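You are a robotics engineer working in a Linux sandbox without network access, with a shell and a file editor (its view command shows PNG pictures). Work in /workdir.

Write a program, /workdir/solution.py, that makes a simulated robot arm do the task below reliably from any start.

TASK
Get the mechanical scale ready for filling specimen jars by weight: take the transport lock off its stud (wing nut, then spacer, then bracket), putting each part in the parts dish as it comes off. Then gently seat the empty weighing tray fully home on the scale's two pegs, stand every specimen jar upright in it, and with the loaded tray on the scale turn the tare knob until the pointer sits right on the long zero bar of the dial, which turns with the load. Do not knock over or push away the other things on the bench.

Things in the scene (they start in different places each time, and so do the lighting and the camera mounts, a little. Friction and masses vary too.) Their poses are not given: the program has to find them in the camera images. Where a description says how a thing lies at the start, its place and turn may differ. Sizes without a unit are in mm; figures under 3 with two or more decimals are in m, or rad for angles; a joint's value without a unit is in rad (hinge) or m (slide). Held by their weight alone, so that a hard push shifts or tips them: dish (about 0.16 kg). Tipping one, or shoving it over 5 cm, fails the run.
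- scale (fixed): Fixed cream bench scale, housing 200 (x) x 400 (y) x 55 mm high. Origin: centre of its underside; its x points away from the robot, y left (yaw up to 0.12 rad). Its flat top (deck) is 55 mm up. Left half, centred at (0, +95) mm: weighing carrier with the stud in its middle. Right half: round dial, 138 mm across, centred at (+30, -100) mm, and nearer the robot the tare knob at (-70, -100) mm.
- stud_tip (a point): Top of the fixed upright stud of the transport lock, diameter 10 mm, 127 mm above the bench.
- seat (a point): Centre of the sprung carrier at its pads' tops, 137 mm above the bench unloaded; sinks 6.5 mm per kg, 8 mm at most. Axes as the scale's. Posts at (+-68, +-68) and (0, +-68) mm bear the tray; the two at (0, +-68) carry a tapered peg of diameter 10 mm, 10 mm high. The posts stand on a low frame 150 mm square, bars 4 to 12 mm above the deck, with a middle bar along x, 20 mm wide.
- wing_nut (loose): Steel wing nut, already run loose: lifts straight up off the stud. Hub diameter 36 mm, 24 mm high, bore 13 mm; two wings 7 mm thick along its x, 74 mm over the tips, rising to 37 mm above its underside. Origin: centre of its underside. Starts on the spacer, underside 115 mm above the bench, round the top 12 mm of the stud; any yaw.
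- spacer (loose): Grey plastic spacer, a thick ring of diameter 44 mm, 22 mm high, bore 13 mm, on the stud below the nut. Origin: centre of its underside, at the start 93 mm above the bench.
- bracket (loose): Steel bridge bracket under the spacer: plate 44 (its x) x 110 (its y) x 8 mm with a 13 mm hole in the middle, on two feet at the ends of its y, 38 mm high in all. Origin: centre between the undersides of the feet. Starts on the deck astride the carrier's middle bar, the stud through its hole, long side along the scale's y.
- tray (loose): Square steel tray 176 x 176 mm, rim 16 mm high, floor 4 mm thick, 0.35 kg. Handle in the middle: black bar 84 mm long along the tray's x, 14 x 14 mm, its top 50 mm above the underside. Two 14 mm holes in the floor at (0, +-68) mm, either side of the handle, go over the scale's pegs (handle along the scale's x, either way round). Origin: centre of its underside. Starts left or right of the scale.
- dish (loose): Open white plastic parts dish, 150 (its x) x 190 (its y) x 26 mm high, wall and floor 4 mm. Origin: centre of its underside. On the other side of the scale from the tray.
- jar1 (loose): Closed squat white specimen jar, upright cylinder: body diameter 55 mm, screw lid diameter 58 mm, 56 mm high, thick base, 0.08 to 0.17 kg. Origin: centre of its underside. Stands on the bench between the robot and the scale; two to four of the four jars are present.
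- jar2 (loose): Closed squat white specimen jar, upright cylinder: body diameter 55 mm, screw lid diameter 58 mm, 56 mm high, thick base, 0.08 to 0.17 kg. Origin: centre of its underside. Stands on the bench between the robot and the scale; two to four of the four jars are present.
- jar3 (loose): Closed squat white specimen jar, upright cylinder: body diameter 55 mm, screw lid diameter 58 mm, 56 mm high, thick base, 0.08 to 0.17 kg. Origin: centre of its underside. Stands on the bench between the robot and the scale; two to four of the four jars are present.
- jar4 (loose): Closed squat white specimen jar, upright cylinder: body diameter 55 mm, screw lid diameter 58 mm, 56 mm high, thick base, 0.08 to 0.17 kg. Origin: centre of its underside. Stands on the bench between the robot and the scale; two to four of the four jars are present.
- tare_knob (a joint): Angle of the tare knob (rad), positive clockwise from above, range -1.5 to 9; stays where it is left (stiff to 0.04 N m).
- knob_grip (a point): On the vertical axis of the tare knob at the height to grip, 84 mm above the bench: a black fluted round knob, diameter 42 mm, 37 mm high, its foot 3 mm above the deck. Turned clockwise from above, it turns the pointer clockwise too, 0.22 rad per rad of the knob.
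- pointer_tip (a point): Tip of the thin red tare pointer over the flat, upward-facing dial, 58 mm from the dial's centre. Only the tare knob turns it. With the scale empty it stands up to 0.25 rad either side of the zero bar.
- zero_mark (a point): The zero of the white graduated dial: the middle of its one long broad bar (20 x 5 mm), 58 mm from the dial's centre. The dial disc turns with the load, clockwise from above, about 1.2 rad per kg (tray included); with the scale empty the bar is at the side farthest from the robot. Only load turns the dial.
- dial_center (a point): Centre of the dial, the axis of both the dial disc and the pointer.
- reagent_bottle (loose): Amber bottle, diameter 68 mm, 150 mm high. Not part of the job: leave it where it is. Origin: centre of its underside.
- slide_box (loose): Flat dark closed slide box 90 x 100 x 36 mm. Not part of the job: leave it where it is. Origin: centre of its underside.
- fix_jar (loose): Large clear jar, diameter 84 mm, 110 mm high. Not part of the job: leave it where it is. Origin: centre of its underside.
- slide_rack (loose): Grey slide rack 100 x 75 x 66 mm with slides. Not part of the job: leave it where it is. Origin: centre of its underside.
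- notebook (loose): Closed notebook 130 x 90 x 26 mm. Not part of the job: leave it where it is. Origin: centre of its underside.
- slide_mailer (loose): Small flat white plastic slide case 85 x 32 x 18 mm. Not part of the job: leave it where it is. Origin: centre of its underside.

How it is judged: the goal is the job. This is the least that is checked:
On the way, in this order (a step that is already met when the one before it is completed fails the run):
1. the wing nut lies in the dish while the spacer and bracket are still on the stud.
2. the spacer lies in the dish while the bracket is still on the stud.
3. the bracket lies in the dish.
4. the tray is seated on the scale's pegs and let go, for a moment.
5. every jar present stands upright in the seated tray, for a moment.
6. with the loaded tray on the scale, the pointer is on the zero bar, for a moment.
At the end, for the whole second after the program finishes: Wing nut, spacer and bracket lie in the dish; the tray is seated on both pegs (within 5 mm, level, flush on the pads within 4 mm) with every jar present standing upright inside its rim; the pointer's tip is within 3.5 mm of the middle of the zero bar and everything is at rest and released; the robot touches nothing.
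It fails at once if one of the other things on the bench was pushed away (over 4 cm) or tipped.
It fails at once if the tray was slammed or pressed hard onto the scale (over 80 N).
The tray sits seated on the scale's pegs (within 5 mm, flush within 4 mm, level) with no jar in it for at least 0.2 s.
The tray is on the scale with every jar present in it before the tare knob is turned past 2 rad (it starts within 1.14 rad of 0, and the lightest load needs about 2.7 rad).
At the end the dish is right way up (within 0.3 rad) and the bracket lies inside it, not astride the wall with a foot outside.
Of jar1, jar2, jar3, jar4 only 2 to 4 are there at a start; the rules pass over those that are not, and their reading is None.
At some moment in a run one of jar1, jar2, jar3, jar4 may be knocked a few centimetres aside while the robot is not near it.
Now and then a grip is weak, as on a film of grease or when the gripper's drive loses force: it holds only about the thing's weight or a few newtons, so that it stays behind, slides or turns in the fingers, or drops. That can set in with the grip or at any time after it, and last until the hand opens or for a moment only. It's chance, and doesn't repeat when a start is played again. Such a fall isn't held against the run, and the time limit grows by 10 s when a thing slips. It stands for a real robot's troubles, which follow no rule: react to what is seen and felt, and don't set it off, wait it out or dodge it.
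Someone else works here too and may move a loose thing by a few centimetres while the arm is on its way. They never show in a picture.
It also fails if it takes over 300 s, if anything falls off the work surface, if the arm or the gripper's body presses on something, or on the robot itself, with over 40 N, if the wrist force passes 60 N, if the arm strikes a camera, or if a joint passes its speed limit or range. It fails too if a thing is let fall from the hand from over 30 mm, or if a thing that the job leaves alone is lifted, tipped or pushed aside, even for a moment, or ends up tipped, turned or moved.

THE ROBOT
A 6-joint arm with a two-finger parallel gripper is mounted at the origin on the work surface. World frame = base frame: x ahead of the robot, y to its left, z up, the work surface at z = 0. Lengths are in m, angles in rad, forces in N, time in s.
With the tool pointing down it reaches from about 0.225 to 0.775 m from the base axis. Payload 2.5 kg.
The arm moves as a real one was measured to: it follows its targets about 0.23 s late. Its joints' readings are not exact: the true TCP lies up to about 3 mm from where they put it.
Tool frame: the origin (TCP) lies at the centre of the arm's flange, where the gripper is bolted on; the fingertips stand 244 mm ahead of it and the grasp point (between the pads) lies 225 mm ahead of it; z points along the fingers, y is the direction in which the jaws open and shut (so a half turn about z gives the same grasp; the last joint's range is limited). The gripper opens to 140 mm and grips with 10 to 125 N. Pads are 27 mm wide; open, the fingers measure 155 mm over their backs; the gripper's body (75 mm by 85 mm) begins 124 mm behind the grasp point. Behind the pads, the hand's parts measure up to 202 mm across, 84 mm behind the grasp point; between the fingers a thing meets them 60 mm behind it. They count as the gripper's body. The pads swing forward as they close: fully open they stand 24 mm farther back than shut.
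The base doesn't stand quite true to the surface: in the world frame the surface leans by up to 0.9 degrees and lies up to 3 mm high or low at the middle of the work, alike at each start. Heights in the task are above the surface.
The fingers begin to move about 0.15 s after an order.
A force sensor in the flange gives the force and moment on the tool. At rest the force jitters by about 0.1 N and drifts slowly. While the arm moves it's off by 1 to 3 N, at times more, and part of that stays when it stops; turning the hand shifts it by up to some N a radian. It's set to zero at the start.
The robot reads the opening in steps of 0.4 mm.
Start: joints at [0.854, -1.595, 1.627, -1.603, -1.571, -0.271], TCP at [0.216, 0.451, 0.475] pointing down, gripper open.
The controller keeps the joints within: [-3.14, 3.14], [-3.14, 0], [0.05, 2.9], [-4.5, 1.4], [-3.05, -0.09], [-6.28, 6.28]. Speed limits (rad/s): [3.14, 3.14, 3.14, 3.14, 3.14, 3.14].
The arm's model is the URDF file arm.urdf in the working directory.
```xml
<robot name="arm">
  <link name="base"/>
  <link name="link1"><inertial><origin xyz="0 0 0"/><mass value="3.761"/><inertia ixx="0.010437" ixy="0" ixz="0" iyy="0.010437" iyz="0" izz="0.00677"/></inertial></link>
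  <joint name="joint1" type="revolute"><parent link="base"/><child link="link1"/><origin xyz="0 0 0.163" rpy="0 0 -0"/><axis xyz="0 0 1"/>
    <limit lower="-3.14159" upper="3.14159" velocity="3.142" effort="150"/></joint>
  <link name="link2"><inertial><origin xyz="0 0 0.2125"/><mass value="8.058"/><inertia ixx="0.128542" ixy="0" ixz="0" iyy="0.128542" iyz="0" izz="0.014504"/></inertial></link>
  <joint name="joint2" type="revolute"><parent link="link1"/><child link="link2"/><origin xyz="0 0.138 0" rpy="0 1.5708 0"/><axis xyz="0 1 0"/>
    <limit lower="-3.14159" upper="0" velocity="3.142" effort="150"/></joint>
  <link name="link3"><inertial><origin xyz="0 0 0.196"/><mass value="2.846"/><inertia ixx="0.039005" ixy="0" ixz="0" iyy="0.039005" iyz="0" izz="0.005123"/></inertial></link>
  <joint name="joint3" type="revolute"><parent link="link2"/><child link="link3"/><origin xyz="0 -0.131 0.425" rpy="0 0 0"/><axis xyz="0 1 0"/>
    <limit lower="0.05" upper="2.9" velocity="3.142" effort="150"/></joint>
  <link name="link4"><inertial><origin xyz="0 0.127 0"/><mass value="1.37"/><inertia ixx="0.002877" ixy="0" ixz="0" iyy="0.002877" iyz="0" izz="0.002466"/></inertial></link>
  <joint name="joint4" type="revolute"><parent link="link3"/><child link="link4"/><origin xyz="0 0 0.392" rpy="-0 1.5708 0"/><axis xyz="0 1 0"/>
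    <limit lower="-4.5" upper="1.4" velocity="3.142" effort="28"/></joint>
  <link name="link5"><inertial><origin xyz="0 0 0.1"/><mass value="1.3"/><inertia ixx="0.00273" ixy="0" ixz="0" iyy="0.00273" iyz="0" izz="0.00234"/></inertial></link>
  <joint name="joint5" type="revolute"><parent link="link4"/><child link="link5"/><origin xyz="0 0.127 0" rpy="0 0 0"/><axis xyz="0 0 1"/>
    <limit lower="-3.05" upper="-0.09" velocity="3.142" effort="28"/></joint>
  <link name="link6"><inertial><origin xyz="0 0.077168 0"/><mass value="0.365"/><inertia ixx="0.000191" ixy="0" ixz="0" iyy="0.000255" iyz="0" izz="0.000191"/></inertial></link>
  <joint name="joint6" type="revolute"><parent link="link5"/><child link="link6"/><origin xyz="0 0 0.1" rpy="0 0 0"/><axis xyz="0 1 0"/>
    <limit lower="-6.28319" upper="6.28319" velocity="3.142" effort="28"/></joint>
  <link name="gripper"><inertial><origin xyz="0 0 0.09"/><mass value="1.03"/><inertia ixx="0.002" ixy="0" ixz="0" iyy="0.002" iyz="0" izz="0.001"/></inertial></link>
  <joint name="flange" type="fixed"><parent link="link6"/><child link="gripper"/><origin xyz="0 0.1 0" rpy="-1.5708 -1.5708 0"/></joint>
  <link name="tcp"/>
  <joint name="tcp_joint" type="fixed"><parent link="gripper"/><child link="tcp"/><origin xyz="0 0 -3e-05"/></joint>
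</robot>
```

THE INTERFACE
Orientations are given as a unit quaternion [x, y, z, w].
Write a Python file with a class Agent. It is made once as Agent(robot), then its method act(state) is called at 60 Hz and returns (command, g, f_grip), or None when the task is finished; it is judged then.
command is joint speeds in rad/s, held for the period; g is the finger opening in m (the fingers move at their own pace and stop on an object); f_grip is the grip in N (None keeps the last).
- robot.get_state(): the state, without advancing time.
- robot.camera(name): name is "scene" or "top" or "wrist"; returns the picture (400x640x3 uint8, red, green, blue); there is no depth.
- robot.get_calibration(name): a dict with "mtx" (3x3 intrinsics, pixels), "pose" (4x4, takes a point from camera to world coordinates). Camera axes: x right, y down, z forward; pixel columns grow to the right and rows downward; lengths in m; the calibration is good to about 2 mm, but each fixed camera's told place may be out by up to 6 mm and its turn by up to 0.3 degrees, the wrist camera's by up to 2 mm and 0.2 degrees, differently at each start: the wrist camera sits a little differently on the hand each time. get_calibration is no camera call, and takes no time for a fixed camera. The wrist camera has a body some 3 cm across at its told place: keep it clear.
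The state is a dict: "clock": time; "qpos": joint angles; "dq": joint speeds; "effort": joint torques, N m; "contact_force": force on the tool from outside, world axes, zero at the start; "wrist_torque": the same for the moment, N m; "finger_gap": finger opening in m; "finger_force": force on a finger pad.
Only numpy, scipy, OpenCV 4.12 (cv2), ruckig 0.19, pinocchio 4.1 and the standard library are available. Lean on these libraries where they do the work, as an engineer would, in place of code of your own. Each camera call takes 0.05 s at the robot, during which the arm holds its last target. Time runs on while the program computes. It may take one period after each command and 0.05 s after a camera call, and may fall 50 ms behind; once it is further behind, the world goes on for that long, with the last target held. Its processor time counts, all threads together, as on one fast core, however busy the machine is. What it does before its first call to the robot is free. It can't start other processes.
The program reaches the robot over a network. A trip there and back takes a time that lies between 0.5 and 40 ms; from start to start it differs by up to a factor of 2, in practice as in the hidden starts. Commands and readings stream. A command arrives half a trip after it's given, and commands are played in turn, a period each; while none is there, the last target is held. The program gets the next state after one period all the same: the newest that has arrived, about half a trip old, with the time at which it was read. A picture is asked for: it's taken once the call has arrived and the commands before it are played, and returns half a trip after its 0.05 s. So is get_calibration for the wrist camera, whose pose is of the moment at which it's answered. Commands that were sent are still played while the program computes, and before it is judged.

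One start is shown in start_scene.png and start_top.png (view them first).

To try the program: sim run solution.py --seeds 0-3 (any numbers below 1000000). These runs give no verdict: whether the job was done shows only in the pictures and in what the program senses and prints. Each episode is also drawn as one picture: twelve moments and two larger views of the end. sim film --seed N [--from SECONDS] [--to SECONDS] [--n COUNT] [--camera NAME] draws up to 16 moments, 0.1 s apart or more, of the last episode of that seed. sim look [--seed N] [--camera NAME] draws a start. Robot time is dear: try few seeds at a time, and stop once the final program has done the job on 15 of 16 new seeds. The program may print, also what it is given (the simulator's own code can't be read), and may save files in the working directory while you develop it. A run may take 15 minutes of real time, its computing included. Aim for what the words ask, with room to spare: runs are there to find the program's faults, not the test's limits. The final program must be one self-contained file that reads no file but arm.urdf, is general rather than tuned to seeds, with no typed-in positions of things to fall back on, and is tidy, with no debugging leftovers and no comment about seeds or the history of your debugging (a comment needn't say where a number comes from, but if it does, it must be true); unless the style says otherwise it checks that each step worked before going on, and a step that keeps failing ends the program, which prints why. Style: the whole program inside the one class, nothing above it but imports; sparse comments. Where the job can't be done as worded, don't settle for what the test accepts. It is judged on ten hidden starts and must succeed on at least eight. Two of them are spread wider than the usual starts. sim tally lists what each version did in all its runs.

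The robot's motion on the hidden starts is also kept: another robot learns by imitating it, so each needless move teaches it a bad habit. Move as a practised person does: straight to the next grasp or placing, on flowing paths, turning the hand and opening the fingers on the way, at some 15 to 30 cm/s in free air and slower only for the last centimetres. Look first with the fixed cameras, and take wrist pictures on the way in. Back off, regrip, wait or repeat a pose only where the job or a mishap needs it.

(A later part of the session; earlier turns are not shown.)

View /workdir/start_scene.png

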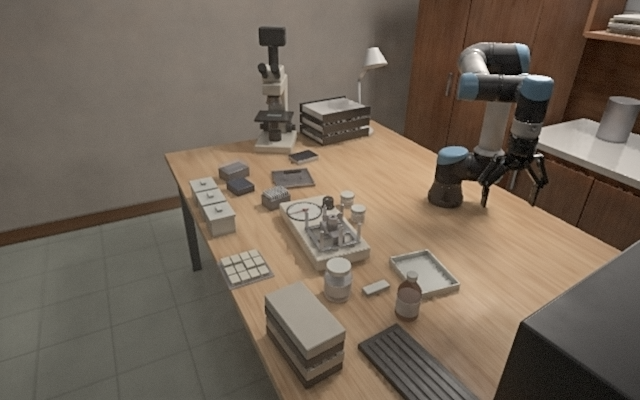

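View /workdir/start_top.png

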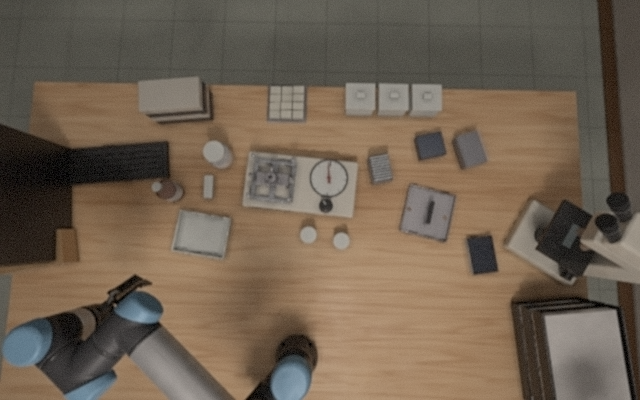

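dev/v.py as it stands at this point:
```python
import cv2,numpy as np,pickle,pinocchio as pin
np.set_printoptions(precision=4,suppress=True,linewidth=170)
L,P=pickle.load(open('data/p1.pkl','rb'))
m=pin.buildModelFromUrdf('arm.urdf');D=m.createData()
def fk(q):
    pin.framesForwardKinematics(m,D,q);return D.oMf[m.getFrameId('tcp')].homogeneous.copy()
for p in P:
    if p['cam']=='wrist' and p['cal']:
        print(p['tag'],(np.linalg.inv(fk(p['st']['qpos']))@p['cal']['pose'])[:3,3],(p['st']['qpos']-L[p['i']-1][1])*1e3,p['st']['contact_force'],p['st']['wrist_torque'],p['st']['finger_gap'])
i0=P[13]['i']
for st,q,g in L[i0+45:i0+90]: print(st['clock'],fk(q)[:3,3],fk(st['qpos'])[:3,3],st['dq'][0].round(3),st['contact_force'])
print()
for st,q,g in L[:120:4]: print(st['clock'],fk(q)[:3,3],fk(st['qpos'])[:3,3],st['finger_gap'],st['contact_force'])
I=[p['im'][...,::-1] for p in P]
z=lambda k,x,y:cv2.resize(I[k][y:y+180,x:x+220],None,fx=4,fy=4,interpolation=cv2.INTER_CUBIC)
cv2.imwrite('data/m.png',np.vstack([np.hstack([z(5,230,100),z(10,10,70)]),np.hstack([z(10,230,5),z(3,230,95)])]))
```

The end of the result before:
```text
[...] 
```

```bash
cd /workdir; cat > solution.py <<'E'
from collections import deque
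from types import SimpleNamespace

import cv2
import numpy as np
import pinocchio as pin
import ruckig
from scipy.interpolate import CubicHermiteSpline
from scipy.optimize import least_squares, linear_sum_assignment
from scipy.spatial.distance import cdist


class Agent:
    """Unlocks the scale, seats and loads the tray, then tares it.

    Poses are (x, y, z, yaw, pitch) in the bench's frame; the hand's is that of
    its shut fingertips. The job is a generator that yields once a period.
    """

    class Mishap(Exception):
        """A step went wrong and may be tried again."""

    class GiveUp(Exception):
        """The job cannot be finished."""

    DT = 1 / 60
    TIP = 0.244
    LEAN = (-0.0135, 0.0)  # the bench's roll and pitch, measured with the wrist camera
    LEAD = 0.10  # commands run this far ahead to offset the arm's lag
    SPEED, CLIMB, SPIN = 0.28, 0.22, 1.7
    TRIES = 4

    DECK, SEAT, DIAL_FACE = 0.055, 0.137, 0.0615
    STUD, DIAL, KNOB = (0.0, 0.095), (0.03, -0.1), (-0.07, -0.1)
    JAR_R, JAR_H = 0.029, 0.056
    # base: underside on the stud; hang: underside to fingertips; spot: place in the dish
    LOCK = (
        SimpleNamespace(name="wing nut", base=0.115, height=0.037, width=0.036, radius=0.037,
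                        hang=0.004, opening=0.086, spot=(-0.027, 0.040)),
        SimpleNamespace(name="spacer", base=0.093, height=0.022, width=0.044, radius=0.022,
                        hang=0.004, opening=0.064, spot=(-0.025, -0.047)),
        SimpleNamespace(name="bracket", base=0.055, height=0.038, width=0.044, radius=0.060,
                        hang=0.022, opening=0.064, spot=(0.034, 0.0)),
    )
    JAR_SPOTS = ((0.045, 0.046), (0.045, -0.046), (-0.045, 0.046), (-0.045, -0.046))

    def __init__(self, robot):
        cv2.setNumThreads(1)
        self.robot = robot
        self.model = pin.buildModelFromUrdf("arm.urdf")
        self.data = self.model.createData()
        self.tcp = self.model.getFrameId("tcp")
        self.bench = pin.SE3(pin.rpy.rpyToMatrix(*self.LEAN, 0.0), np.zeros(3))

        self.state = robot.get_state()
        self.q = np.array(self.state["qpos"])
        flange = self.flange(self.q)
        yaw = np.arctan2(flange[1, 0], flange[0, 0])
        self.pose = np.r_[flange[:3, 3] + self.TIP * flange[:3, 2], yaw, 0.0]
        self.home, self.goal = self.pose.copy(), self.pose.copy()
        self.vel, self.acc = np.zeros(5), np.zeros(5)
        self.vmax = np.array([self.SPEED, self.SPEED, self.CLIMB, self.SPIN, 0.8])
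        self.planners = [(axes, ruckig.Ruckig(len(axes), self.DT), ruckig.InputParameter(len(axes)),
                          ruckig.OutputParameter(len(axes))) for axes in ([0, 1, 3, 4], [2])]
        self.opening, self.grip, self.load = self.state["finger_gap"], 20.0, None
        self.forces = deque(maxlen=20)

        self.calibration = {name: robot.get_calibration(name) for name in ("top", "wrist")}
        self.mount = np.linalg.inv(flange) @ self.calibration["wrist"]["pose"]
        self.scale = self.tray = self.dish = None
        self.jars, self.filled, self.on_stud = [], [], list(self.LOCK)
        self.seated = False
        self.job = self.work()

    def act(self, state):
        self.state = state
        self.forces.append(state["contact_force"])
        try:
            if self.load and state["finger_gap"] < 0.003:
                self.job.throw(self.Mishap("it slipped out of the fingers"))
            else:
                next(self.job)
        except StopIteration:
            return None
        except self.GiveUp as why:
            print(f"Stopped: {why}")
            return None
        self.advance()
        q = self.joints(self.pose + self.LEAD * self.vel)
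        speeds = (q - self.q) / self.DT
        speeds /= max(1.0, np.abs(speeds).max() / 2.7)
        self.q = self.q + speeds * self.DT
        return speeds, self.opening, self.grip

    # The job

    def work(self):
        self.survey()
        self.calibrate_wrist()
        for part in self.LOCK:
            yield from self.attempt(f"moving the {part.name} to the dish", self.stow, part)
        yield from self.attempt("seating the tray", self.seat_tray)
        for _ in range(len(self.jars)):
            yield from self.attempt("loading a jar", self.load_jar)
        yield from self.attempt("taring", self.tare)
        self.goal[2] = 0.16
        yield from self.arrive()
        print("Done: lock in the dish, tray seated and loaded, pointer on zero.")

    def attempt(self, what, step, *args):
        for tries in range(self.TRIES):
            try:
                return (yield from step(*args, again=tries > 0))
            except self.Mishap as why:
                print(f"Mishap while {what}: {why}")
                if self.state["finger_gap"] < 0.003:
                    self.load = None
                self.goal = self.pose + 0.15 * self.vel
        yield from self.arrive()
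        raise self.GiveUp(f"{what} failed {self.TRIES} times")

    def stow(self, part, again):
        is_nut = part is self.LOCK[0]
        grasp_yaw = self.pose[3] if is_nut else self.nearest_turn(self.scale[3] + np.pi / 2)

        def look():
            nonlocal grasp_yaw
            view = self.picture("wrist")
            found = self.see_scale(view)
            if is_nut:
                grasp_yaw = self.nearest_turn(self.wing_yaw(view), grasp_yaw)
            return found

        yield from self.reach(lambda: self.at(self.scale, self.STUD, part.base + part.hang, grasp_yaw),
                              look, part.opening)
        yield from self.grasp(part.width, 20.0, part.hang, part.radius)
        self.on_stud.remove(part)
        yield from self.rise(self.scale[2] + 0.127 + part.hang - (0.03 if part is self.LOCK[2] else 0), 0.10)

        yaw = self.nearest_turn(self.dish[3] + np.pi / 2) - self.dish[3]
        yield from self.reach(lambda: self.at(self.dish, part.spot, 0.0045 + part.hang, self.dish[3] + yaw),
                              lambda: self.see_dish(self.picture("wrist")))
        yield from self.release(0.008)

    def seat_tray(self, again):
        yaw = self.nearest_turn(self.tray[3])
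        yield from self.reach(lambda: self.at(self.tray, (0, 0), 0.022, self.nearest_turn(self.tray[3], yaw)),
                              lambda: self.see_tray(self.picture("wrist")), 0.05)
        yield from self.grasp(0.014, 50.0, 0.022, 0.125)
        self.tray = None
        yaw = self.nearest_turn(self.scale[3])
        short = yield from self.reach(lambda: self.at(self.scale, self.STUD, self.SEAT + 0.022 - 0.003, yaw),
                                      creep=0.012)
        yield from self.release(0.03)
        self.tray = self.at(self.scale, self.STUD, self.SEAT - 0.002, self.scale[3])
        self.seated = True

    def load_jar(self, again):
        index = int(np.argmin([np.linalg.norm(jar[:2] - self.pose[:2]) for jar in self.jars]))
        hang = 0.028
        start_yaw = self.pose[3]

        def aim():
            jar = self.jars[index]
            yaw, self.next_opening = self.roomy_grasp(jar + [0, 0, hang, 0, 0], start_yaw, (0.082, 0.070), jar)
            return self.at(jar, (0, 0), hang, yaw)

        yield from self.reach(aim, lambda: index in self.see_jars(self.picture("wrist")))
        yield from self.grasp(2 * self.JAR_R, 20.0, hang, self.JAR_R)
        del self.jars[index]

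        spot = self.JAR_SPOTS[len(self.filled)]
        place = self.at(self.tray, spot, 0.003 + hang - 0.0008 * len(self.filled), 0.0)
        place[3], _ = self.roomy_grasp(place, self.pose[3], (0.070,))
        yield from self.reach(lambda: place)
        yield from self.release(0.012)
        self.filled.append(spot)

    def tare(self, again):
        self.bar = -1.2 * (0.35 + 0.125 * len(self.filled))
        self.pointer = 0.0
        start_yaw = self.pose[3]

        def aim():
            # The turn must end within the wrist's range and with the camera facing the dial.
            turn = (self.pointer - self.bar) / 0.22
            ends = self.scale[3] + np.add.outer(2 * np.pi * np.arange(-1, 2), np.linspace(-1.3, 0.5, 19)).ravel()
            ends = ends[(np.abs(ends) < 5.4) & (np.abs(ends + turn) < 5.8)]
            return self.at(self.scale, self.KNOB, 0.072, ends[np.argmin(np.abs(ends + turn - start_yaw))] + turn)

        def look():
            view = self.picture("wrist")
            found = self.see_scale(view)
            self.read_dial(view)
            return found

        yield from self.reach(aim, look, 0.062)
        yield from self.grasp(0.042, 15.0, 0.0, 0.0)
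        self.goal[3] -= (self.pointer - self.bar) / 0.22
        while abs(self.goal[3] - self.pose[3]) > 0.7:
            yield
        for moving in (True, False, False, False):
            view = self.picture("wrist")
            if self.read_dial(view):
                if not moving and abs(self.pointer - self.bar) < 0.012:
                    yield from self.release(0.02)
                    return
                self.goal[3] = view.yaw - (self.pointer - self.bar) / 0.22
            yield from self.arrive()
        yield from self.release(0.02)
        raise self.Mishap("the pointer is not on the zero bar")

    # Moves

    def reach(self, aim, look=None, opening=None, creep=0.0):
        """Arc over whatever is in the way and come down on aim(), which look() refines en route."""
        self.next_opening = opening or self.opening
        target = aim()
        self.vmax[2] = self.CLIMB
        cruise = self.goal[2] = max(self.headroom(target) + 0.02, self.pose[2])
        while self.pose[2] < self.headroom(target, slope=0.6):
            yield
        looks, misses = (2 if look else 0), 0
        while True:
            self.opening = self.next_opening
            self.head_for(target)
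            left = np.linalg.norm(target[:2] - self.pose[:2]) + 0.06 * np.abs(target[3:] - self.pose[3:]).max()
            floor = max(self.headroom(target), target[2]) + 0.008
            if left < 0.004 and not looks:
                return (yield from self.lower(target[2], creep))
            self.goal[2] = floor if left < 1.2 * (cruise - floor) else max(cruise, floor)
            if looks == 2 and left < 0.11:
                look()
                looks, target = 1, aim()
            elif looks == 1 and left < 0.015 and self.pose[2] < floor + 0.04:
                found, before = look(), target
                target = aim()
                if not found or np.linalg.norm(target[:2] - before[:2]) > 0.01:
                    misses += 1
                    if misses > 2:
                        raise self.Mishap("the wrist camera does not find it")
                    if not found:
                        yield from self.wait(0.15)
                else:
                    looks = 0
            yield

    def head_for(self, target):
        way = np.abs(target[:2] - self.pose[:2])
        if np.linalg.norm(target[:2] - self.goal[:2]) > 0.02:
            self.vmax[:2] = self.SPEED * np.maximum(way / max(np.linalg.norm(way), 1e-6), 0.3)
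        self.goal[[0, 1, 3, 4]] = target[[0, 1, 3, 4]]

    def lower(self, z, creep):
        """Descend to z, stopping on contact; returns how far short of z that was."""
        self.goal[2] = z
        free = np.median(self.forces, axis=0)[2]
        lag = 6 if self.load else 1
        while lag:
            self.vmax[2] = np.clip(5.0 * (self.pose[2] - z - creep), 0.025 if self.load else 0.06, self.CLIMB)
            if self.state["contact_force"][2] - free > 7.0:
                self.pose[2] = self.goal[2] = self.hand()[2]
                self.vel[2] = self.acc[2] = 0.0
                if not self.load:
                    raise self.Mishap("the fingers met something on the way down")
                yield from self.wait(0.1)
                break
            lag -= self.pose[2] - z < 0.0005
            yield
        return self.goal[2] - z

    def rise(self, z, speed):
        self.goal[2], self.vmax[2] = z + 0.02, speed
        while self.pose[2] < z:
            yield

    def arrive(self):
        while np.abs(self.goal - self.pose).max() > 1e-4:
            yield
        yield from self.wait(0.2)

    def wait(self, seconds):
        for _ in range(round(seconds / self.DT)):
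            yield

    def grasp(self, width, force, hang, radius):
        self.opening, self.grip = 0.0, force
        yield from self.wait(0.2)
        gaps = deque(maxlen=5)
        for _ in range(90):
            gaps.append(self.state["finger_gap"])
            if len(gaps) == gaps.maxlen and np.ptp(gaps) < 0.0005:
                break
            yield
        if abs(gaps[-1] - width) > 0.006:
            yield from self.release(0.02)
            raise self.Mishap(f"the fingers closed to {gaps[-1] * 1000:.0f} mm")
        self.load = SimpleNamespace(hang=hang, radius=radius)

    def release(self, by):
        gap = self.state["finger_gap"]
        self.load, self.opening = None, min(gap + by, 0.14)
        for _ in range(60):
            if self.state["finger_gap"] > gap + 0.004:
                break
            yield

    def advance(self):
        amax, jmax = np.array([0.9, 0.9, 1.0, 5.0, 2.5]), np.array([7.0, 7.0, 9.0, 35.0, 18.0])
        for axes, planner, given, step in self.planners:
            given.current_position, given.target_position = self.pose[axes], self.goal[axes]
            given.current_velocity, given.current_acceleration = self.vel[axes], self.acc[axes]
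            given.max_velocity, given.max_acceleration, given.max_jerk = self.vmax[axes], amax[axes], jmax[axes]
            given.synchronization = ruckig.Synchronization.Phase
            try:
                planner.update(given, step)
            except ruckig.RuckigError:
                given.synchronization = ruckig.Synchronization.No
                planner.update(given, step)
            self.pose[axes], self.vel[axes] = step.new_position, step.new_velocity
            self.acc[axes] = step.new_acceleration

    # Room to move

    def obstacles(self, without=None):
        """Points (x, y, top) on everything that stands on the bench."""
        posts = [(x, self.STUD[1] + y, 0.147) for x in (-0.068, 0, 0.068) for y in (-0.068, 0.068)]
        lock = max([0.127] + [part.base + part.height for part in self.on_stud])
        groups = [(self.scale, self.rectangle(0.2, 0.4, self.DECK, 40, 1.0)[0]),
                  (self.scale, self.circle(self.KNOB, 0.021, 0.095, 8)[0]),
                  (self.scale, np.array(posts + [(*self.STUD, lock), (*self.DIAL, 0.07)])),
                  (self.dish, self.rectangle(0.15, 0.19, 0.026, 20, 1.0)[0]),
                  (self.dish, np.array([(*part.spot, 0.042) for part in self.LOCK]))]
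        if self.tray is not None:
            groups += [(self.tray, self.rectangle(0.176, 0.176, 0.016, 20, 1.0)[0]),
                       (self.tray, self.rectangle(0.084, 0.014, 0.05, 10, 1.0)[0])]
            groups += [(self.tray, self.circle(spot, self.JAR_R, 0.06)[0]) for spot in self.filled]
        groups += [(jar, self.circle((0, 0), self.JAR_R, self.JAR_H)[0]) for jar in self.jars if jar is not without]
        return np.vstack([self.clutter] + [self.placed(pose, points) for pose, points in groups])

    def headroom(self, target, slope=0.0):
        """Fingertip height needed now to go straight to target, climbing at slope."""
        points = self.obstacles()
        hang, radius = (self.load.hang, self.load.radius) if self.load else (0.0, 0.0)
        radius = max(radius, self.state["finger_gap"] / 2 + 0.012) + 0.012
        way, offsets = target[:2] - self.pose[:2], points[:, :2] - self.pose[:2]
        along = np.clip(offsets @ way / max(way @ way, 1e-9), 0, 1)
        aside = np.maximum(np.linalg.norm(offsets - along[:, None] * way, axis=1) - radius, 0)
        ahead = np.maximum(np.linalg.norm(offsets, axis=1) - radius, 0)
        tops = points[:, 2] - np.maximum(2.0 * aside, slope * ahead)
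        return tops[aside < 0.03].max(initial=0.005) + hang + 0.008

    def roomy_grasp(self, point, near_yaw, openings, without=None):
        """Yaw and opening that keep the hand clear at point with the least turning."""
        offsets = self.obstacles(without) - point[:3]
        offsets = offsets[np.linalg.norm(offsets[:, :2], axis=1) < 0.15]
        yaws = near_yaw + np.linspace(-np.pi, np.pi, 73)
        yaws = yaws[np.abs(yaws) < 4.5]
        cos, sin = np.cos(yaws)[:, None], np.sin(yaws)[:, None]
        x, y = cos * offsets[:, 0] + sin * offsets[:, 1], cos * offsets[:, 1] - sin * offsets[:, 0]
        options = []
        for opening in openings:
            room = np.full(len(yaws), 0.014)
            # Pads, links, body and camera: centre, half sizes, height above the fingertips.
            for cx, cy, hx, hy, z in ((0, 0, 0.014, opening / 2 + 0.009, 0.0),
                                      (0, 0, 0.020, opening / 2 + 0.040, 0.060),
                                      (0, 0, 0.038, 0.070, 0.140), (0.081, 0.019, 0.02, 0.02, 0.200)):
                gaps = np.hypot(np.maximum(np.abs(x - cx) - hx, 0), np.maximum(np.abs(y - cy) - hy, 0))
                room = np.minimum(room, gaps[:, offsets[:, 2] > z - 0.008].min(axis=1, initial=1.0))
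            merit = room - 0.003 * np.abs(yaws - near_yaw) + 0.2 * opening
            options.append((merit.max(), yaws[merit.argmax()], opening))
        return max(options)[1:]

    # Geometry

    def flange(self, q):
        pin.framesForwardKinematics(self.model, self.data, np.asarray(q))
        return self.bench.actInv(self.data.oMf[self.tcp]).homogeneous

    def hand(self):
        flange = self.flange(self.state["qpos"])
        return flange[:3, 3] + self.TIP * flange[:3, 2]

    def joints(self, pose):
        turn = pin.rpy.rpyToMatrix(np.pi, pose[4], pose[3])
        wanted = self.bench * pin.SE3(turn, pose[:3] - self.TIP * turn[:, 2])
        q = self.q.copy()
        for _ in range(3):
            jacobian = pin.computeFrameJacobian(self.model, self.data, q, self.tcp)
            pin.framesForwardKinematics(self.model, self.data, q)
            q += np.linalg.solve(jacobian, pin.log6(self.data.oMf[self.tcp].actInv(wanted)).vector)
        return q

    def nearest_turn(self, yaw, near=None, period=np.pi):
        near = self.pose[3] if near is None else near
        return yaw + period * np.round((near - yaw) / period)

    def at(self, pose, spot, z, yaw):
        return np.r_[self.placed(pose, np.array([*spot, z])), yaw, 0.0]

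    @staticmethod
    def placed(pose, points):
        return points @ pin.rpy.rpyToMatrix(0.0, pose[4], pose[3]).T + pose[:3]

    @staticmethod
    def circle(centre, radius, z, count=32):
        """Points and their anticlockwise tangents."""
        angles = np.arange(count) * 2 * np.pi / count
        cos, sin = np.cos(angles), np.sin(angles)
        return (np.column_stack([centre[0] + radius * cos, centre[1] + radius * sin, np.full(count, z)]),
                np.column_stack([-sin, cos, np.zeros(count)]))

    @staticmethod
    def rectangle(size_x, size_y, z, count=16, span=0.9):
        """Points and their anticlockwise tangents."""
        normals = np.repeat([[1.0, 0, 0], [0, 1, 0], [-1, 0, 0], [0, -1, 0]], count, axis=0)
        tangents = np.roll(normals, -count, axis=0)
        points = normals + tangents * np.tile(np.linspace(-span, span, count), 4)[:, None]
        return points * [size_x / 2, size_y / 2, 0] + [0, 0, z], tangents

    # Finding things

    def survey(self):
        view = self.first_view = self.picture("top")
        middle, span = (0.5, 0.0), (0.3, 0.62)
        score, self.scale = self.find_box(view, (0.2, 0.4, self.DECK), middle, (0.3, 0.3), np.arange(-0.3, 0.31, 0.05))
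        if score < 0.5 or not self.see_scale(view):
            raise self.GiveUp("the scale is not in sight")
        sides = [(0.5, self.scale[1] + side * 0.4) for side in (1, -1)]
        trays = [self.find_box(view, (0.176, 0.176, 0.012), side, (0.3, 0.27), np.arange(0, 1.57, 0.087))
                 for side in sides]
        dishes = [self.find_box(view, (0.15, 0.19, 0.02), side, (0.3, 0.27), np.arange(-1.57, 1.57, 0.087))
                  for side in sides[::-1]]
        (_, self.tray), (_, self.dish) = max(zip(trays, dishes), key=lambda pair: pair[0][0] + pair[1][0])
        if not (self.see_tray(view) and self.see_dish(view)):
            raise self.GiveUp("the tray and the dish are not both in sight")
        self.jars = self.find_jars(view, middle, span)[:4]
        if not self.jars:
            raise self.GiveUp("no jar is in sight")
        self.map_clutter(view)

    def map_clutter(self, view):
        """Other things count as tall as the slide rack, but for the bottle and the large jar."""
        middle, span = (0.55, 0.0), (0.35, 0.7)
        grid = self.grid(middle, span, 0.03, 0.008)
        points = grid[(self.sample(view, view.thing, grid) > 0.5)]
        points = points[~self.on_known(points, 0.016) & (np.linalg.norm(points[:, :2] - self.home[:2], axis=1) > 0.08)]
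        points = points[cdist(points[:, :2], np.array(self.jars)[:, :2]).min(axis=1) > 0.046]
        points[:, 2] = 0.066
        grid = self.grid(middle, span, 0.11, 0.004)
        red, green, blue = np.moveaxis(self.sample(view, view.rgb, grid), -1, 0)
        amber = cv2.blur((red - 2 * green + blue) / (green + 40), (11, 11))
        lid = self.roundness(view, grid, 0.041) * cv2.blur(self.sample(view, view.thing, grid), (15, 15))
        free = ~self.on_known(grid, 0.02)
        tall = [self.circle(grid[free][score[free].argmax()], radius, top)[0]
                for score, radius, top in ((amber, 0.04, 0.15), (lid, 0.044, 0.11))]
        self.clutter = np.vstack([points] + tall)

    def on_known(self, points, margin):
        boxes = ((self.scale, 0.1, 0.2), (self.dish, 0.075, 0.095), (self.tray, 0.088, 0.088))
        return np.any([self.within(points, pose, x + margin, y + margin) for pose, x, y in boxes if pose is not None],
                      axis=0)

    @staticmethod
    def within(points, pose, half_x, half_y):
        local = (points[..., :2] - pose[:2]) @ pin.rpy.rpyToMatrix(0.0, 0.0, pose[3])[:2, :2]
        return (np.abs(local) < [half_x, half_y]).all(axis=-1)

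    def see_scale(self, view):
        outlines = [(*self.rectangle(0.199, 0.3995, self.DECK, 24), view.warmth, 1, "far"),
                    (*self.circle(self.DIAL, 0.0638, self.DIAL_FACE), view.light, -1, "flat"),
                    (*self.circle(self.DIAL, 0.0688, self.DIAL_FACE + 0.001), view.light, 1, "far"),
                    (*self.circle(self.KNOB, 0.0205, 0.095, 24), view.light, 1, "far")]
        if self.LOCK[0] in self.on_stud:
            outlines.append((*self.circle(self.STUD, 0.0062, 0.139, 12), view.light, 1, "flat"))
        pose = self.fit(view, self.scale, outlines)
        if pose is not None:
            self.scale = pose
        return pose is not None

    def see_box(self, view, guess, size):
        yaws = guess[3] + np.linspace(-0.6, 0.6, 15)
        _, pose = self.find_box(view, (*size[:2], guess[2] + 0.7 * size[2]), guess, (0.08, 0.08), yaws)
        pose[2] = guess[2]
        return self.fit(view, pose, [(*self.rectangle(*size), view.warmth, 1, "solid")])

    def see_dish(self, view):
        pose = self.see_box(view, self.dish, (0.15, 0.19, 0.026))
        if pose is not None:
            self.dish = pose
        return pose is not None

    def see_tray(self, view):
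        pose = self.see_box(view, self.tray, (0.176, 0.176, 0.016))
        if pose is None:
            return False

        def likeness(option):
            # The bench shows through the holes and the handle is dark.
            holes = np.vstack([self.circle((0, y), 0.003, 0.002, 8)[0] for y in (-0.068, 0.068)])
            handle = self.placed(option, self.rectangle(0.076, 0.006, 0.05)[0])
            return (self.sample(view, view.tint, self.placed(option, holes)).mean()
                    - np.log(self.sample(view, view.light, handle) + 10).mean())

        options = [pose, pose + [0, 0, 0, np.pi / 2, 0]]
        in_view = self.sample(view, view.seen, self.placed(pose, self.circle((0, 0), 0.068, 0.002, 4)[0])).all()
        self.tray = max(options, key=likeness) if in_view else pose
        return True

    def see_jars(self, view):
        """Update the jars that are in view; returns their indices."""
        found = self.find_jars(view, self.goal, (0.13, 0.13))
        if not found:
            return []
        apart = cdist(np.array(self.jars)[:, :2], np.array(found)[:, :2])
        pairs = [(i, j) for i, j in zip(*linear_sum_assignment(np.sqrt(np.minimum(apart, 0.1)))) if apart[i, j] < 0.09]
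        for i, j in pairs:
            self.jars[i] = found[j]
        return [i for i, _ in pairs]

    def find_jars(self, view, centre, span):
        grid = self.grid(centre, np.add(span, 0.035), self.JAR_H, 0.0025)
        pale = self.sample(view, view.thing, grid) * (self.sample(view, view.blue, grid) > 0.9 * view.bench_blue)
        score = self.roundness(view, grid, self.JAR_R) * (cv2.blur(pale, (15, 15)) > 0.8)
        peaks = (score > 0.5) & (score == cv2.dilate(score, np.ones((21, 21))))
        jars = []
        for point in grid[peaks][np.argsort(-score[peaks])]:
            if not self.on_known(point, 0.015):
                jars.append(self.fit(view, np.r_[point[:2], 0, 0, 0],
                                     [(*self.circle((0, 0), self.JAR_R, self.JAR_H), view.blue, -1, "flat")],
                                     reaches=(3,), slack=(0.01, 0.01, 0.0007, 0.01, 0)))
        return [jar for jar in jars if jar is not None]

    def wing_yaw(self, view):
        """Yaw at which the outlines of two rounded wings best match the picture's edges."""
        yaws = np.arange(0, np.pi, np.pi / 45)
        radii, ring = np.array([0.014, 0.0035, 0.015]), self.circle((0, 0), 1.0, 0.0)[0]
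        log = np.log(view.light + 10)
        slope = np.dstack([cv2.Sobel(log, cv2.CV_32F, 1, 0), cv2.Sobel(log, cv2.CV_32F, 0, 1)]) / 8
        scores = []
        for yaw in yaws:
            nut = self.at(self.scale, self.STUD, self.LOCK[0].base, yaw)
            eye = (view.pose[:3, 3] - nut[:3]) @ pin.rpy.rpyToMatrix(0.0, 0.0, yaw)
            score = 0.0
            for centre in ([-0.023, 0, 0.022], [0.023, 0, 0.022]):
                across = np.linalg.svd(((eye - centre) / radii)[None])[2][1:]
                outline = centre + ring[:, :2] @ across * radii
                points = self.placed(nut, outline)
                pixels = self.project(view, points)
                step = np.roll(pixels, 1, axis=0) - np.roll(pixels, -1, axis=0)
                length = np.linalg.norm(step, axis=1)
                dx, dy = self.sample(view, slope, points).T
                edge = (np.abs(dx * step[:, 1] - dy * step[:, 0]) - np.abs(dx * step[:, 0] + dy * step[:, 1])) / length
                score += np.average(np.tanh(edge / 0.05) * self.sample(view, view.seen, points),
                                    weights=length * (np.abs(outline[:, 0]) > 0.019) + 1e-9)
            scores.append(score)
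        return yaws[np.argmax(scores + 0.5 * (np.roll(scores, 1) + np.roll(scores, -1)))]

    def read_dial(self, view):
        """Update the angles of pointer and zero bar, anticlockwise from the scale's x."""
        rim = [(*self.circle(self.DIAL, 0.0638, self.DIAL_FACE, 48), view.light, -1, "flat")]
        scale = self.fit(view, self.scale, rim, reaches=(5, 3), slack=(0.01, 0.01, 0.003, 0, 0))
        if scale is None:
            return False
        angles = np.arange(-2.2, 0.8, 0.004)

        def fan(image, radii, z):
            x, y = np.outer(radii, np.cos(angles)), np.outer(radii, np.sin(angles))
            points = np.dstack([self.DIAL[0] + x, self.DIAL[1] + y, np.full_like(x, z)])
            return self.sample(view, image, self.placed(scale, points)).mean(axis=0)

        def peak(profile, seen, least):
            near = np.abs(angles - angles[np.argmax(np.convolve(profile * seen, np.ones(21), "same"))]) < 0.09
            if not seen[near].all() or profile[near].max() < least:
                return None
            return np.average(angles[near], weights=np.maximum(profile[near] - profile[near].max() / 2, 0))

        radii, z = np.linspace(0.025, 0.054, 16), self.DIAL_FACE + 0.003
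        red, green, _ = fan(view.rgb, radii, z).T
        pointer = peak((red - green) / (red + green + 1), fan(view.seen, radii, z) > 0.99, 0.08)
        if pointer is None:
            return False
        self.pointer = pointer
        radii = np.linspace(0.046, 0.060, 10)
        red, seen = fan(view.rgb, radii, self.DIAL_FACE)[:, 0], fan(view.seen, radii, self.DIAL_FACE) > 0.99
        paper = cv2.morphologyEx(red[None], cv2.MORPH_CLOSE, np.ones((1, 61)))[0]
        bar = peak(1 - red / (paper + 1), seen, 0.33)
        if bar is not None and abs(bar - pointer) > 0.08:
            self.bar = bar
        return True

    def calibrate_wrist(self):
        """Correct the wrist camera's told place by where it sees the open fingers."""
        view = self.picture("wrist")
        view.pose, view.seen = self.mount, np.ones_like(view.seen)
        inner, half, tip = self.state["finger_gap"] / 2, 0.0135, 0.2185
        outer = inner + 0.0075
        edges = np.array([[(half, inner, tip), (-half, inner, tip)], [(half, inner, tip), (half, outer, tip)],
                          [(half, outer, tip), (half, outer, tip - 0.04)],
                          [(-half, inner, tip), (-half, inner, tip - 0.03)]])
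        outlines = [(a + np.linspace(0.25, 0.75, 8)[:, None] * (b - a), np.tile((b - a) / np.linalg.norm(b - a), (8, 1)),
                     view.light, 0, "flat") for a, b in np.vstack([edges, edges * [1, -1, 1]])]
        shift = self.fit(view, np.zeros(5), outlines, reaches=(5, 2), slack=(0.003, 0.003, 0.001, 0, 0))
        if shift is not None:
            self.mount[:3, 3] -= shift[:3]

    # Pictures

    def picture(self, name):
        before = self.robot.get_state()
        rgb = cv2.GaussianBlur(self.robot.camera(name).astype(np.float32), (5, 5), 0.7)
        after = self.robot.get_state()
        red, green, blue = cv2.split(rgb)
        view = SimpleNamespace(rgb=rgb, light=green, blue=blue, mtx=self.calibration[name]["mtx"],
                               seen=np.ones_like(red))
        if name == "wrist":
            times = [min(before["clock"], after["clock"] - 0.05), after["clock"]]
            path = CubicHermiteSpline(times, [before["qpos"], after["qpos"]], [before["dq"], after["dq"]])
            flange = self.flange(path(after["clock"] - 0.05))
            view.pose = flange @ self.mount
            view.yaw = self.nearest_turn(np.arctan2(flange[1, 0], flange[0, 0]), period=2 * np.pi)
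            self.mask_hand(view, flange, before["finger_gap"])
        else:
            view.pose = self.bench.inverse().homogeneous @ self.calibration[name]["pose"]
        # The wooden bench is far more saturated than the things on it, in light or shade.
        saturation = (red - blue) / (red + blue + 8)
        lit = ((view.seen > 0) & (green > 50))[::4, ::4]
        coarse = saturation[::4, ::4][lit]
        wood = coarse > 0.65 * np.percentile(coarse, 90)
        view.tint, view.bench_blue = saturation / np.median(coarse[wood]), np.median(blue[::4, ::4][lit][wood])
        view.thing = np.clip((0.6 - view.tint) / 0.15, -1, 1) * view.seen
        view.warmth = np.maximum(red - 1.05 * blue, 0)
        return view

    def mask_hand(self, view, flange, gap):
        half = gap / 2
        tip = self.TIP - 0.1 + np.sqrt(0.01 - (half - 0.005) ** 2)
        # Each solid is the hull of slices (half x, least y, greatest y, z) in the tool's frame.
        finger = [[(0.015, half - 0.002, half + 0.010, tip), (0.015, half - 0.002, half + 0.012, tip - 0.07)],
                  [(0.017, half - 0.002, half + 0.032, tip - 0.064), (0.021, 0.003, 0.066, 0.085)]]
        solids = [[(x, side * y, z) for half_x, *ys, z in slices for x in (-half_x, half_x) for y in ys]
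                  for slices in finger + [[(0.04, 0.0, 0.04, 0.1), (0.04, 0.0, 0.04, 0.06)]] for side in (-1, 1)]
        if self.load and 0 < self.load.radius < 0.1:
            solids.append([(x, y, z) for x in (-self.load.radius, self.load.radius) for y in (-half, half)
                           for z in (self.TIP + self.load.hang, self.TIP - 0.035)])
        solids = [np.array(solid) @ flange[:3, :3].T + flange[:3, 3] for solid in solids]
        for solid in solids:
            cv2.fillConvexPoly(view.seen, cv2.convexHull(self.project(view, solid).round().astype(np.int32)), 0)

    @staticmethod
    def project(view, points):
        rays = (points - view.pose[:3, 3]) @ (view.pose[:3, :3] @ view.mtx.T)
        return rays[..., :2] / np.maximum(rays[..., 2:], 0.01)

    def sample(self, view, image, points):
        pixels = self.project(view, points).astype(np.float32)
        if pixels.ndim == 2:
            return cv2.remap(image, pixels[None], None, cv2.INTER_LINEAR)[0]
        return cv2.remap(image, pixels, None, cv2.INTER_LINEAR)

    @staticmethod
    def grid(centre, span, z, step):
        x, y = np.meshgrid(*[centre[i] + np.arange(-span[i], span[i], step) for i in (0, 1)], indexing="ij")
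        return np.dstack([x, y, np.full_like(x, z)])

    def find_box(self, view, size, centre, span, yaws):
        """Best (score, pose) of a rectangle with bench all round it."""
        step, band = 0.004, 0.012
        half = int(np.hypot(*size[:2]) / 2 / step) + 5
        grid = self.grid(centre, np.add(span, half * step), size[2], step)
        things = self.sample(view, view.thing, grid)
        patch = self.grid((0, 0), (half * step,) * 2, 0, step)
        best = (-np.inf, None)
        for yaw in yaws:
            local = np.abs(patch @ pin.rpy.rpyToMatrix(0.0, 0.0, yaw))
            depth = np.minimum(size[0] / 2 - local[..., 0], size[1] / 2 - local[..., 1])
            template = np.where(np.abs(depth) < band, np.clip(depth / step, -1, 1), 0.15 * (depth > 0))
            scores = cv2.matchTemplate(things, (template / np.abs(template).sum()).astype(np.float32), cv2.TM_CCORR)
            _, score, _, (column, row) = cv2.minMaxLoc(scores)
            if score > best[0]:
                best = (score, np.r_[grid[row + half, column + half, :2], 0.0, yaw, 0.0])
        return best

    def roundness(self, view, grid, radius):
        """For each grid point, how fully edges run along a circle about it (at most 1)."""
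        step = grid[1, 0, 0] - grid[0, 0, 0]
        log = np.log(self.sample(view, view.blue, grid) + 10)
        dx, dy = cv2.Sobel(log, cv2.CV_32F, 0, 1) / 8, cv2.Sobel(log, cv2.CV_32F, 1, 0) / 8
        weight = self.sample(view, view.seen, grid) / (dx * dx + dy * dy + 0.025 ** 2)
        half = int(radius / step) + 2
        x, y = np.mgrid[-half:half + 1, -half:half + 1]
        ring, angle = np.maximum(1 - np.abs(np.hypot(x, y) - radius / step), 0), 2 * np.arctan2(y, x)
        return (cv2.filter2D((dx * dx - dy * dy) * weight, -1, ring * np.cos(angle) / ring.sum())
                + cv2.filter2D(2 * dx * dy * weight, -1, ring * np.sin(angle) / ring.sum()))

    def fit(self, view, guess, outlines, reaches=(10, 4, 2.5), slack=(0.03, 0.03, 0.002, 0.2, 0)):
        """Refine a pose until its outlines lie on the picture's edges; None if too few do.

        An outline is (points, tangents, image, sign of the outward step, kind). Where a side faces
        the camera, a "far" outline is left out and a "solid" one is taken at the thing's foot.
        slack is how far each coordinate is expected to stray from the guess.
        """
        pose, slack = guess.copy(), np.array(slack)
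        basis = np.diag(slack)[slack > 0]
        change = np.zeros(len(basis))
        for reach in reaches:
            matches = [self.match_edges(view, pose, outline, reach) for outline in outlines]
            points, pixels, normals, found = (np.concatenate(column) for column in zip(*matches))
            if found.sum() < 12:
                return None
            points, pixels, normals = points[found], pixels[found], normals[found]

            def misfit(change):
                offsets = self.project(view, self.placed(guess + change @ basis, points)) - pixels
                across = (offsets * normals).sum(axis=1)
                return np.concatenate([across / (1 + (across * 5 / reach) ** 2) ** 0.35, change])

            result = least_squares(misfit, change, method="lm", ftol=1e-4, max_nfev=100)
            change = result.x
            pose = guess + change @ basis
        agree = (np.abs(result.fun[:len(points)]) < 0.7).sum()
        enough = max(0.5 * len(found), 0.2 * sum(len(outline[0]) for outline in outlines))
        return pose if agree >= enough else None

    def match_edges(self, view, pose, outline, reach):
        points, tangents, image, sign, kind = outline
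        eye = (view.pose[:3, 3] - pose[:3]) @ pin.rpy.rpyToMatrix(0.0, pose[4], pose[3]) - points
        facing = eye[:, 0] * tangents[:, 1] > eye[:, 1] * tangents[:, 0]
        if kind == "solid":
            points = np.where(facing[:, None], points * [1, 1, 0], points)
        pixels = self.project(view, self.placed(pose, points))
        along = self.project(view, self.placed(pose, points + 0.001 * tangents)) - pixels
        normals = along[:, ::-1] * [-1, 1] / np.linalg.norm(along, axis=1, keepdims=True)
        steps = np.arange(-reach - 1, reach + 1.1, 0.5)
        lines = (pixels[:, None] + normals[:, None] * steps[:, None]).astype(np.float32)
        seen = cv2.remap(view.seen, lines, None, cv2.INTER_LINEAR).min(axis=1) > 0.99
        if kind == "far":
            seen &= ~facing
        profile = cv2.remap(image, lines, None, cv2.INTER_CUBIC, borderMode=cv2.BORDER_REPLICATE)
        slope = profile[:, 2:] - profile[:, :-2]
        slope = slope * sign if sign else np.abs(slope)
        best = slope[:, 1:-1].argmax(axis=1) + 1
        a, b, c = (slope[np.arange(len(best)), best + i] for i in (-1, 0, 1))
        offsets = steps[best + 1] + 0.25 * (a - c) / np.minimum(a - 2 * b + c, -1e-6)
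        found = (b > 2.5) & (b >= a) & (b >= c)
        return points[seen], (pixels + normals * offsets[:, None])[seen], normals[seen], found[seen]
E
cat > dev/off.py <<'E'
import sys,pickle,cv2,numpy as np,time,glob
sys.path.insert(0,'/workdir')
from solution import Agent
np.set_printoptions(precision=1,suppress=True,linewidth=190)
D0=pickle.load(open('data/s0.pkl','rb'))
class Fake:
    def __init__(s,d=D0): s.d=dict(d)
    def get_state(s): return s.d['state']
    def get_calibration(s,n): return s.d[n][1]
    def camera(s,n): return s.d[n][0]
def draw(a,v,im,pts,col,k=1):
    for u in a.project(v,pts): cv2.circle(im,tuple(((u+.5)*k).astype(int).tolist()),1,col,-1)
def tile(ims,n,f='data/m.png'):
    ims=list(ims)+[ims[0]*0]*(-len(ims)%n)
    cv2.imwrite(f,np.vstack([np.hstack(ims[i:i+n]) for i in range(0,len(ims),n)]))
E
cat > dev/t_top.py <<'E'
from off import *
out=[]
for s in range(int(sys.argv[1]),int(sys.argv[2])):
    im=cv2.imread(f'data/top/{s}.png');best=None
    for dz in (0,-.02,.02,-.04):
        f=Fake();c=dict(D0['top'][1]);c['pose']=c['pose'].copy();c['pose'][2,3]+=dz-.008;f.d['top']=(im[...,::-1],c);a=Agent(f);t=time.time()
        try:a.survey();best=1;break
        except a.GiveUp as e:print(s,dz,e)
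    if not best:continue
    t=time.time()-t;o=cv2.resize(im,None,fx=1.2,fy=1.2);P=a.obstacles();v=a.first_view
    draw(a,v,o,P[len(a.clutter):][::2],(0,255,0),1.2);draw(a,v,o,a.clutter[-64::2],(0,0,255),1.2)
    o=o[110:370,140:620].copy();cv2.putText(o,f'{s} n={len(a.jars)} {t:.2f}',(150,250),0,.6,(255,255,255));out.append(o)
tile(out,4)
E
python3 dev/t_top.py 3 31
```

View /workdir/data/m.png

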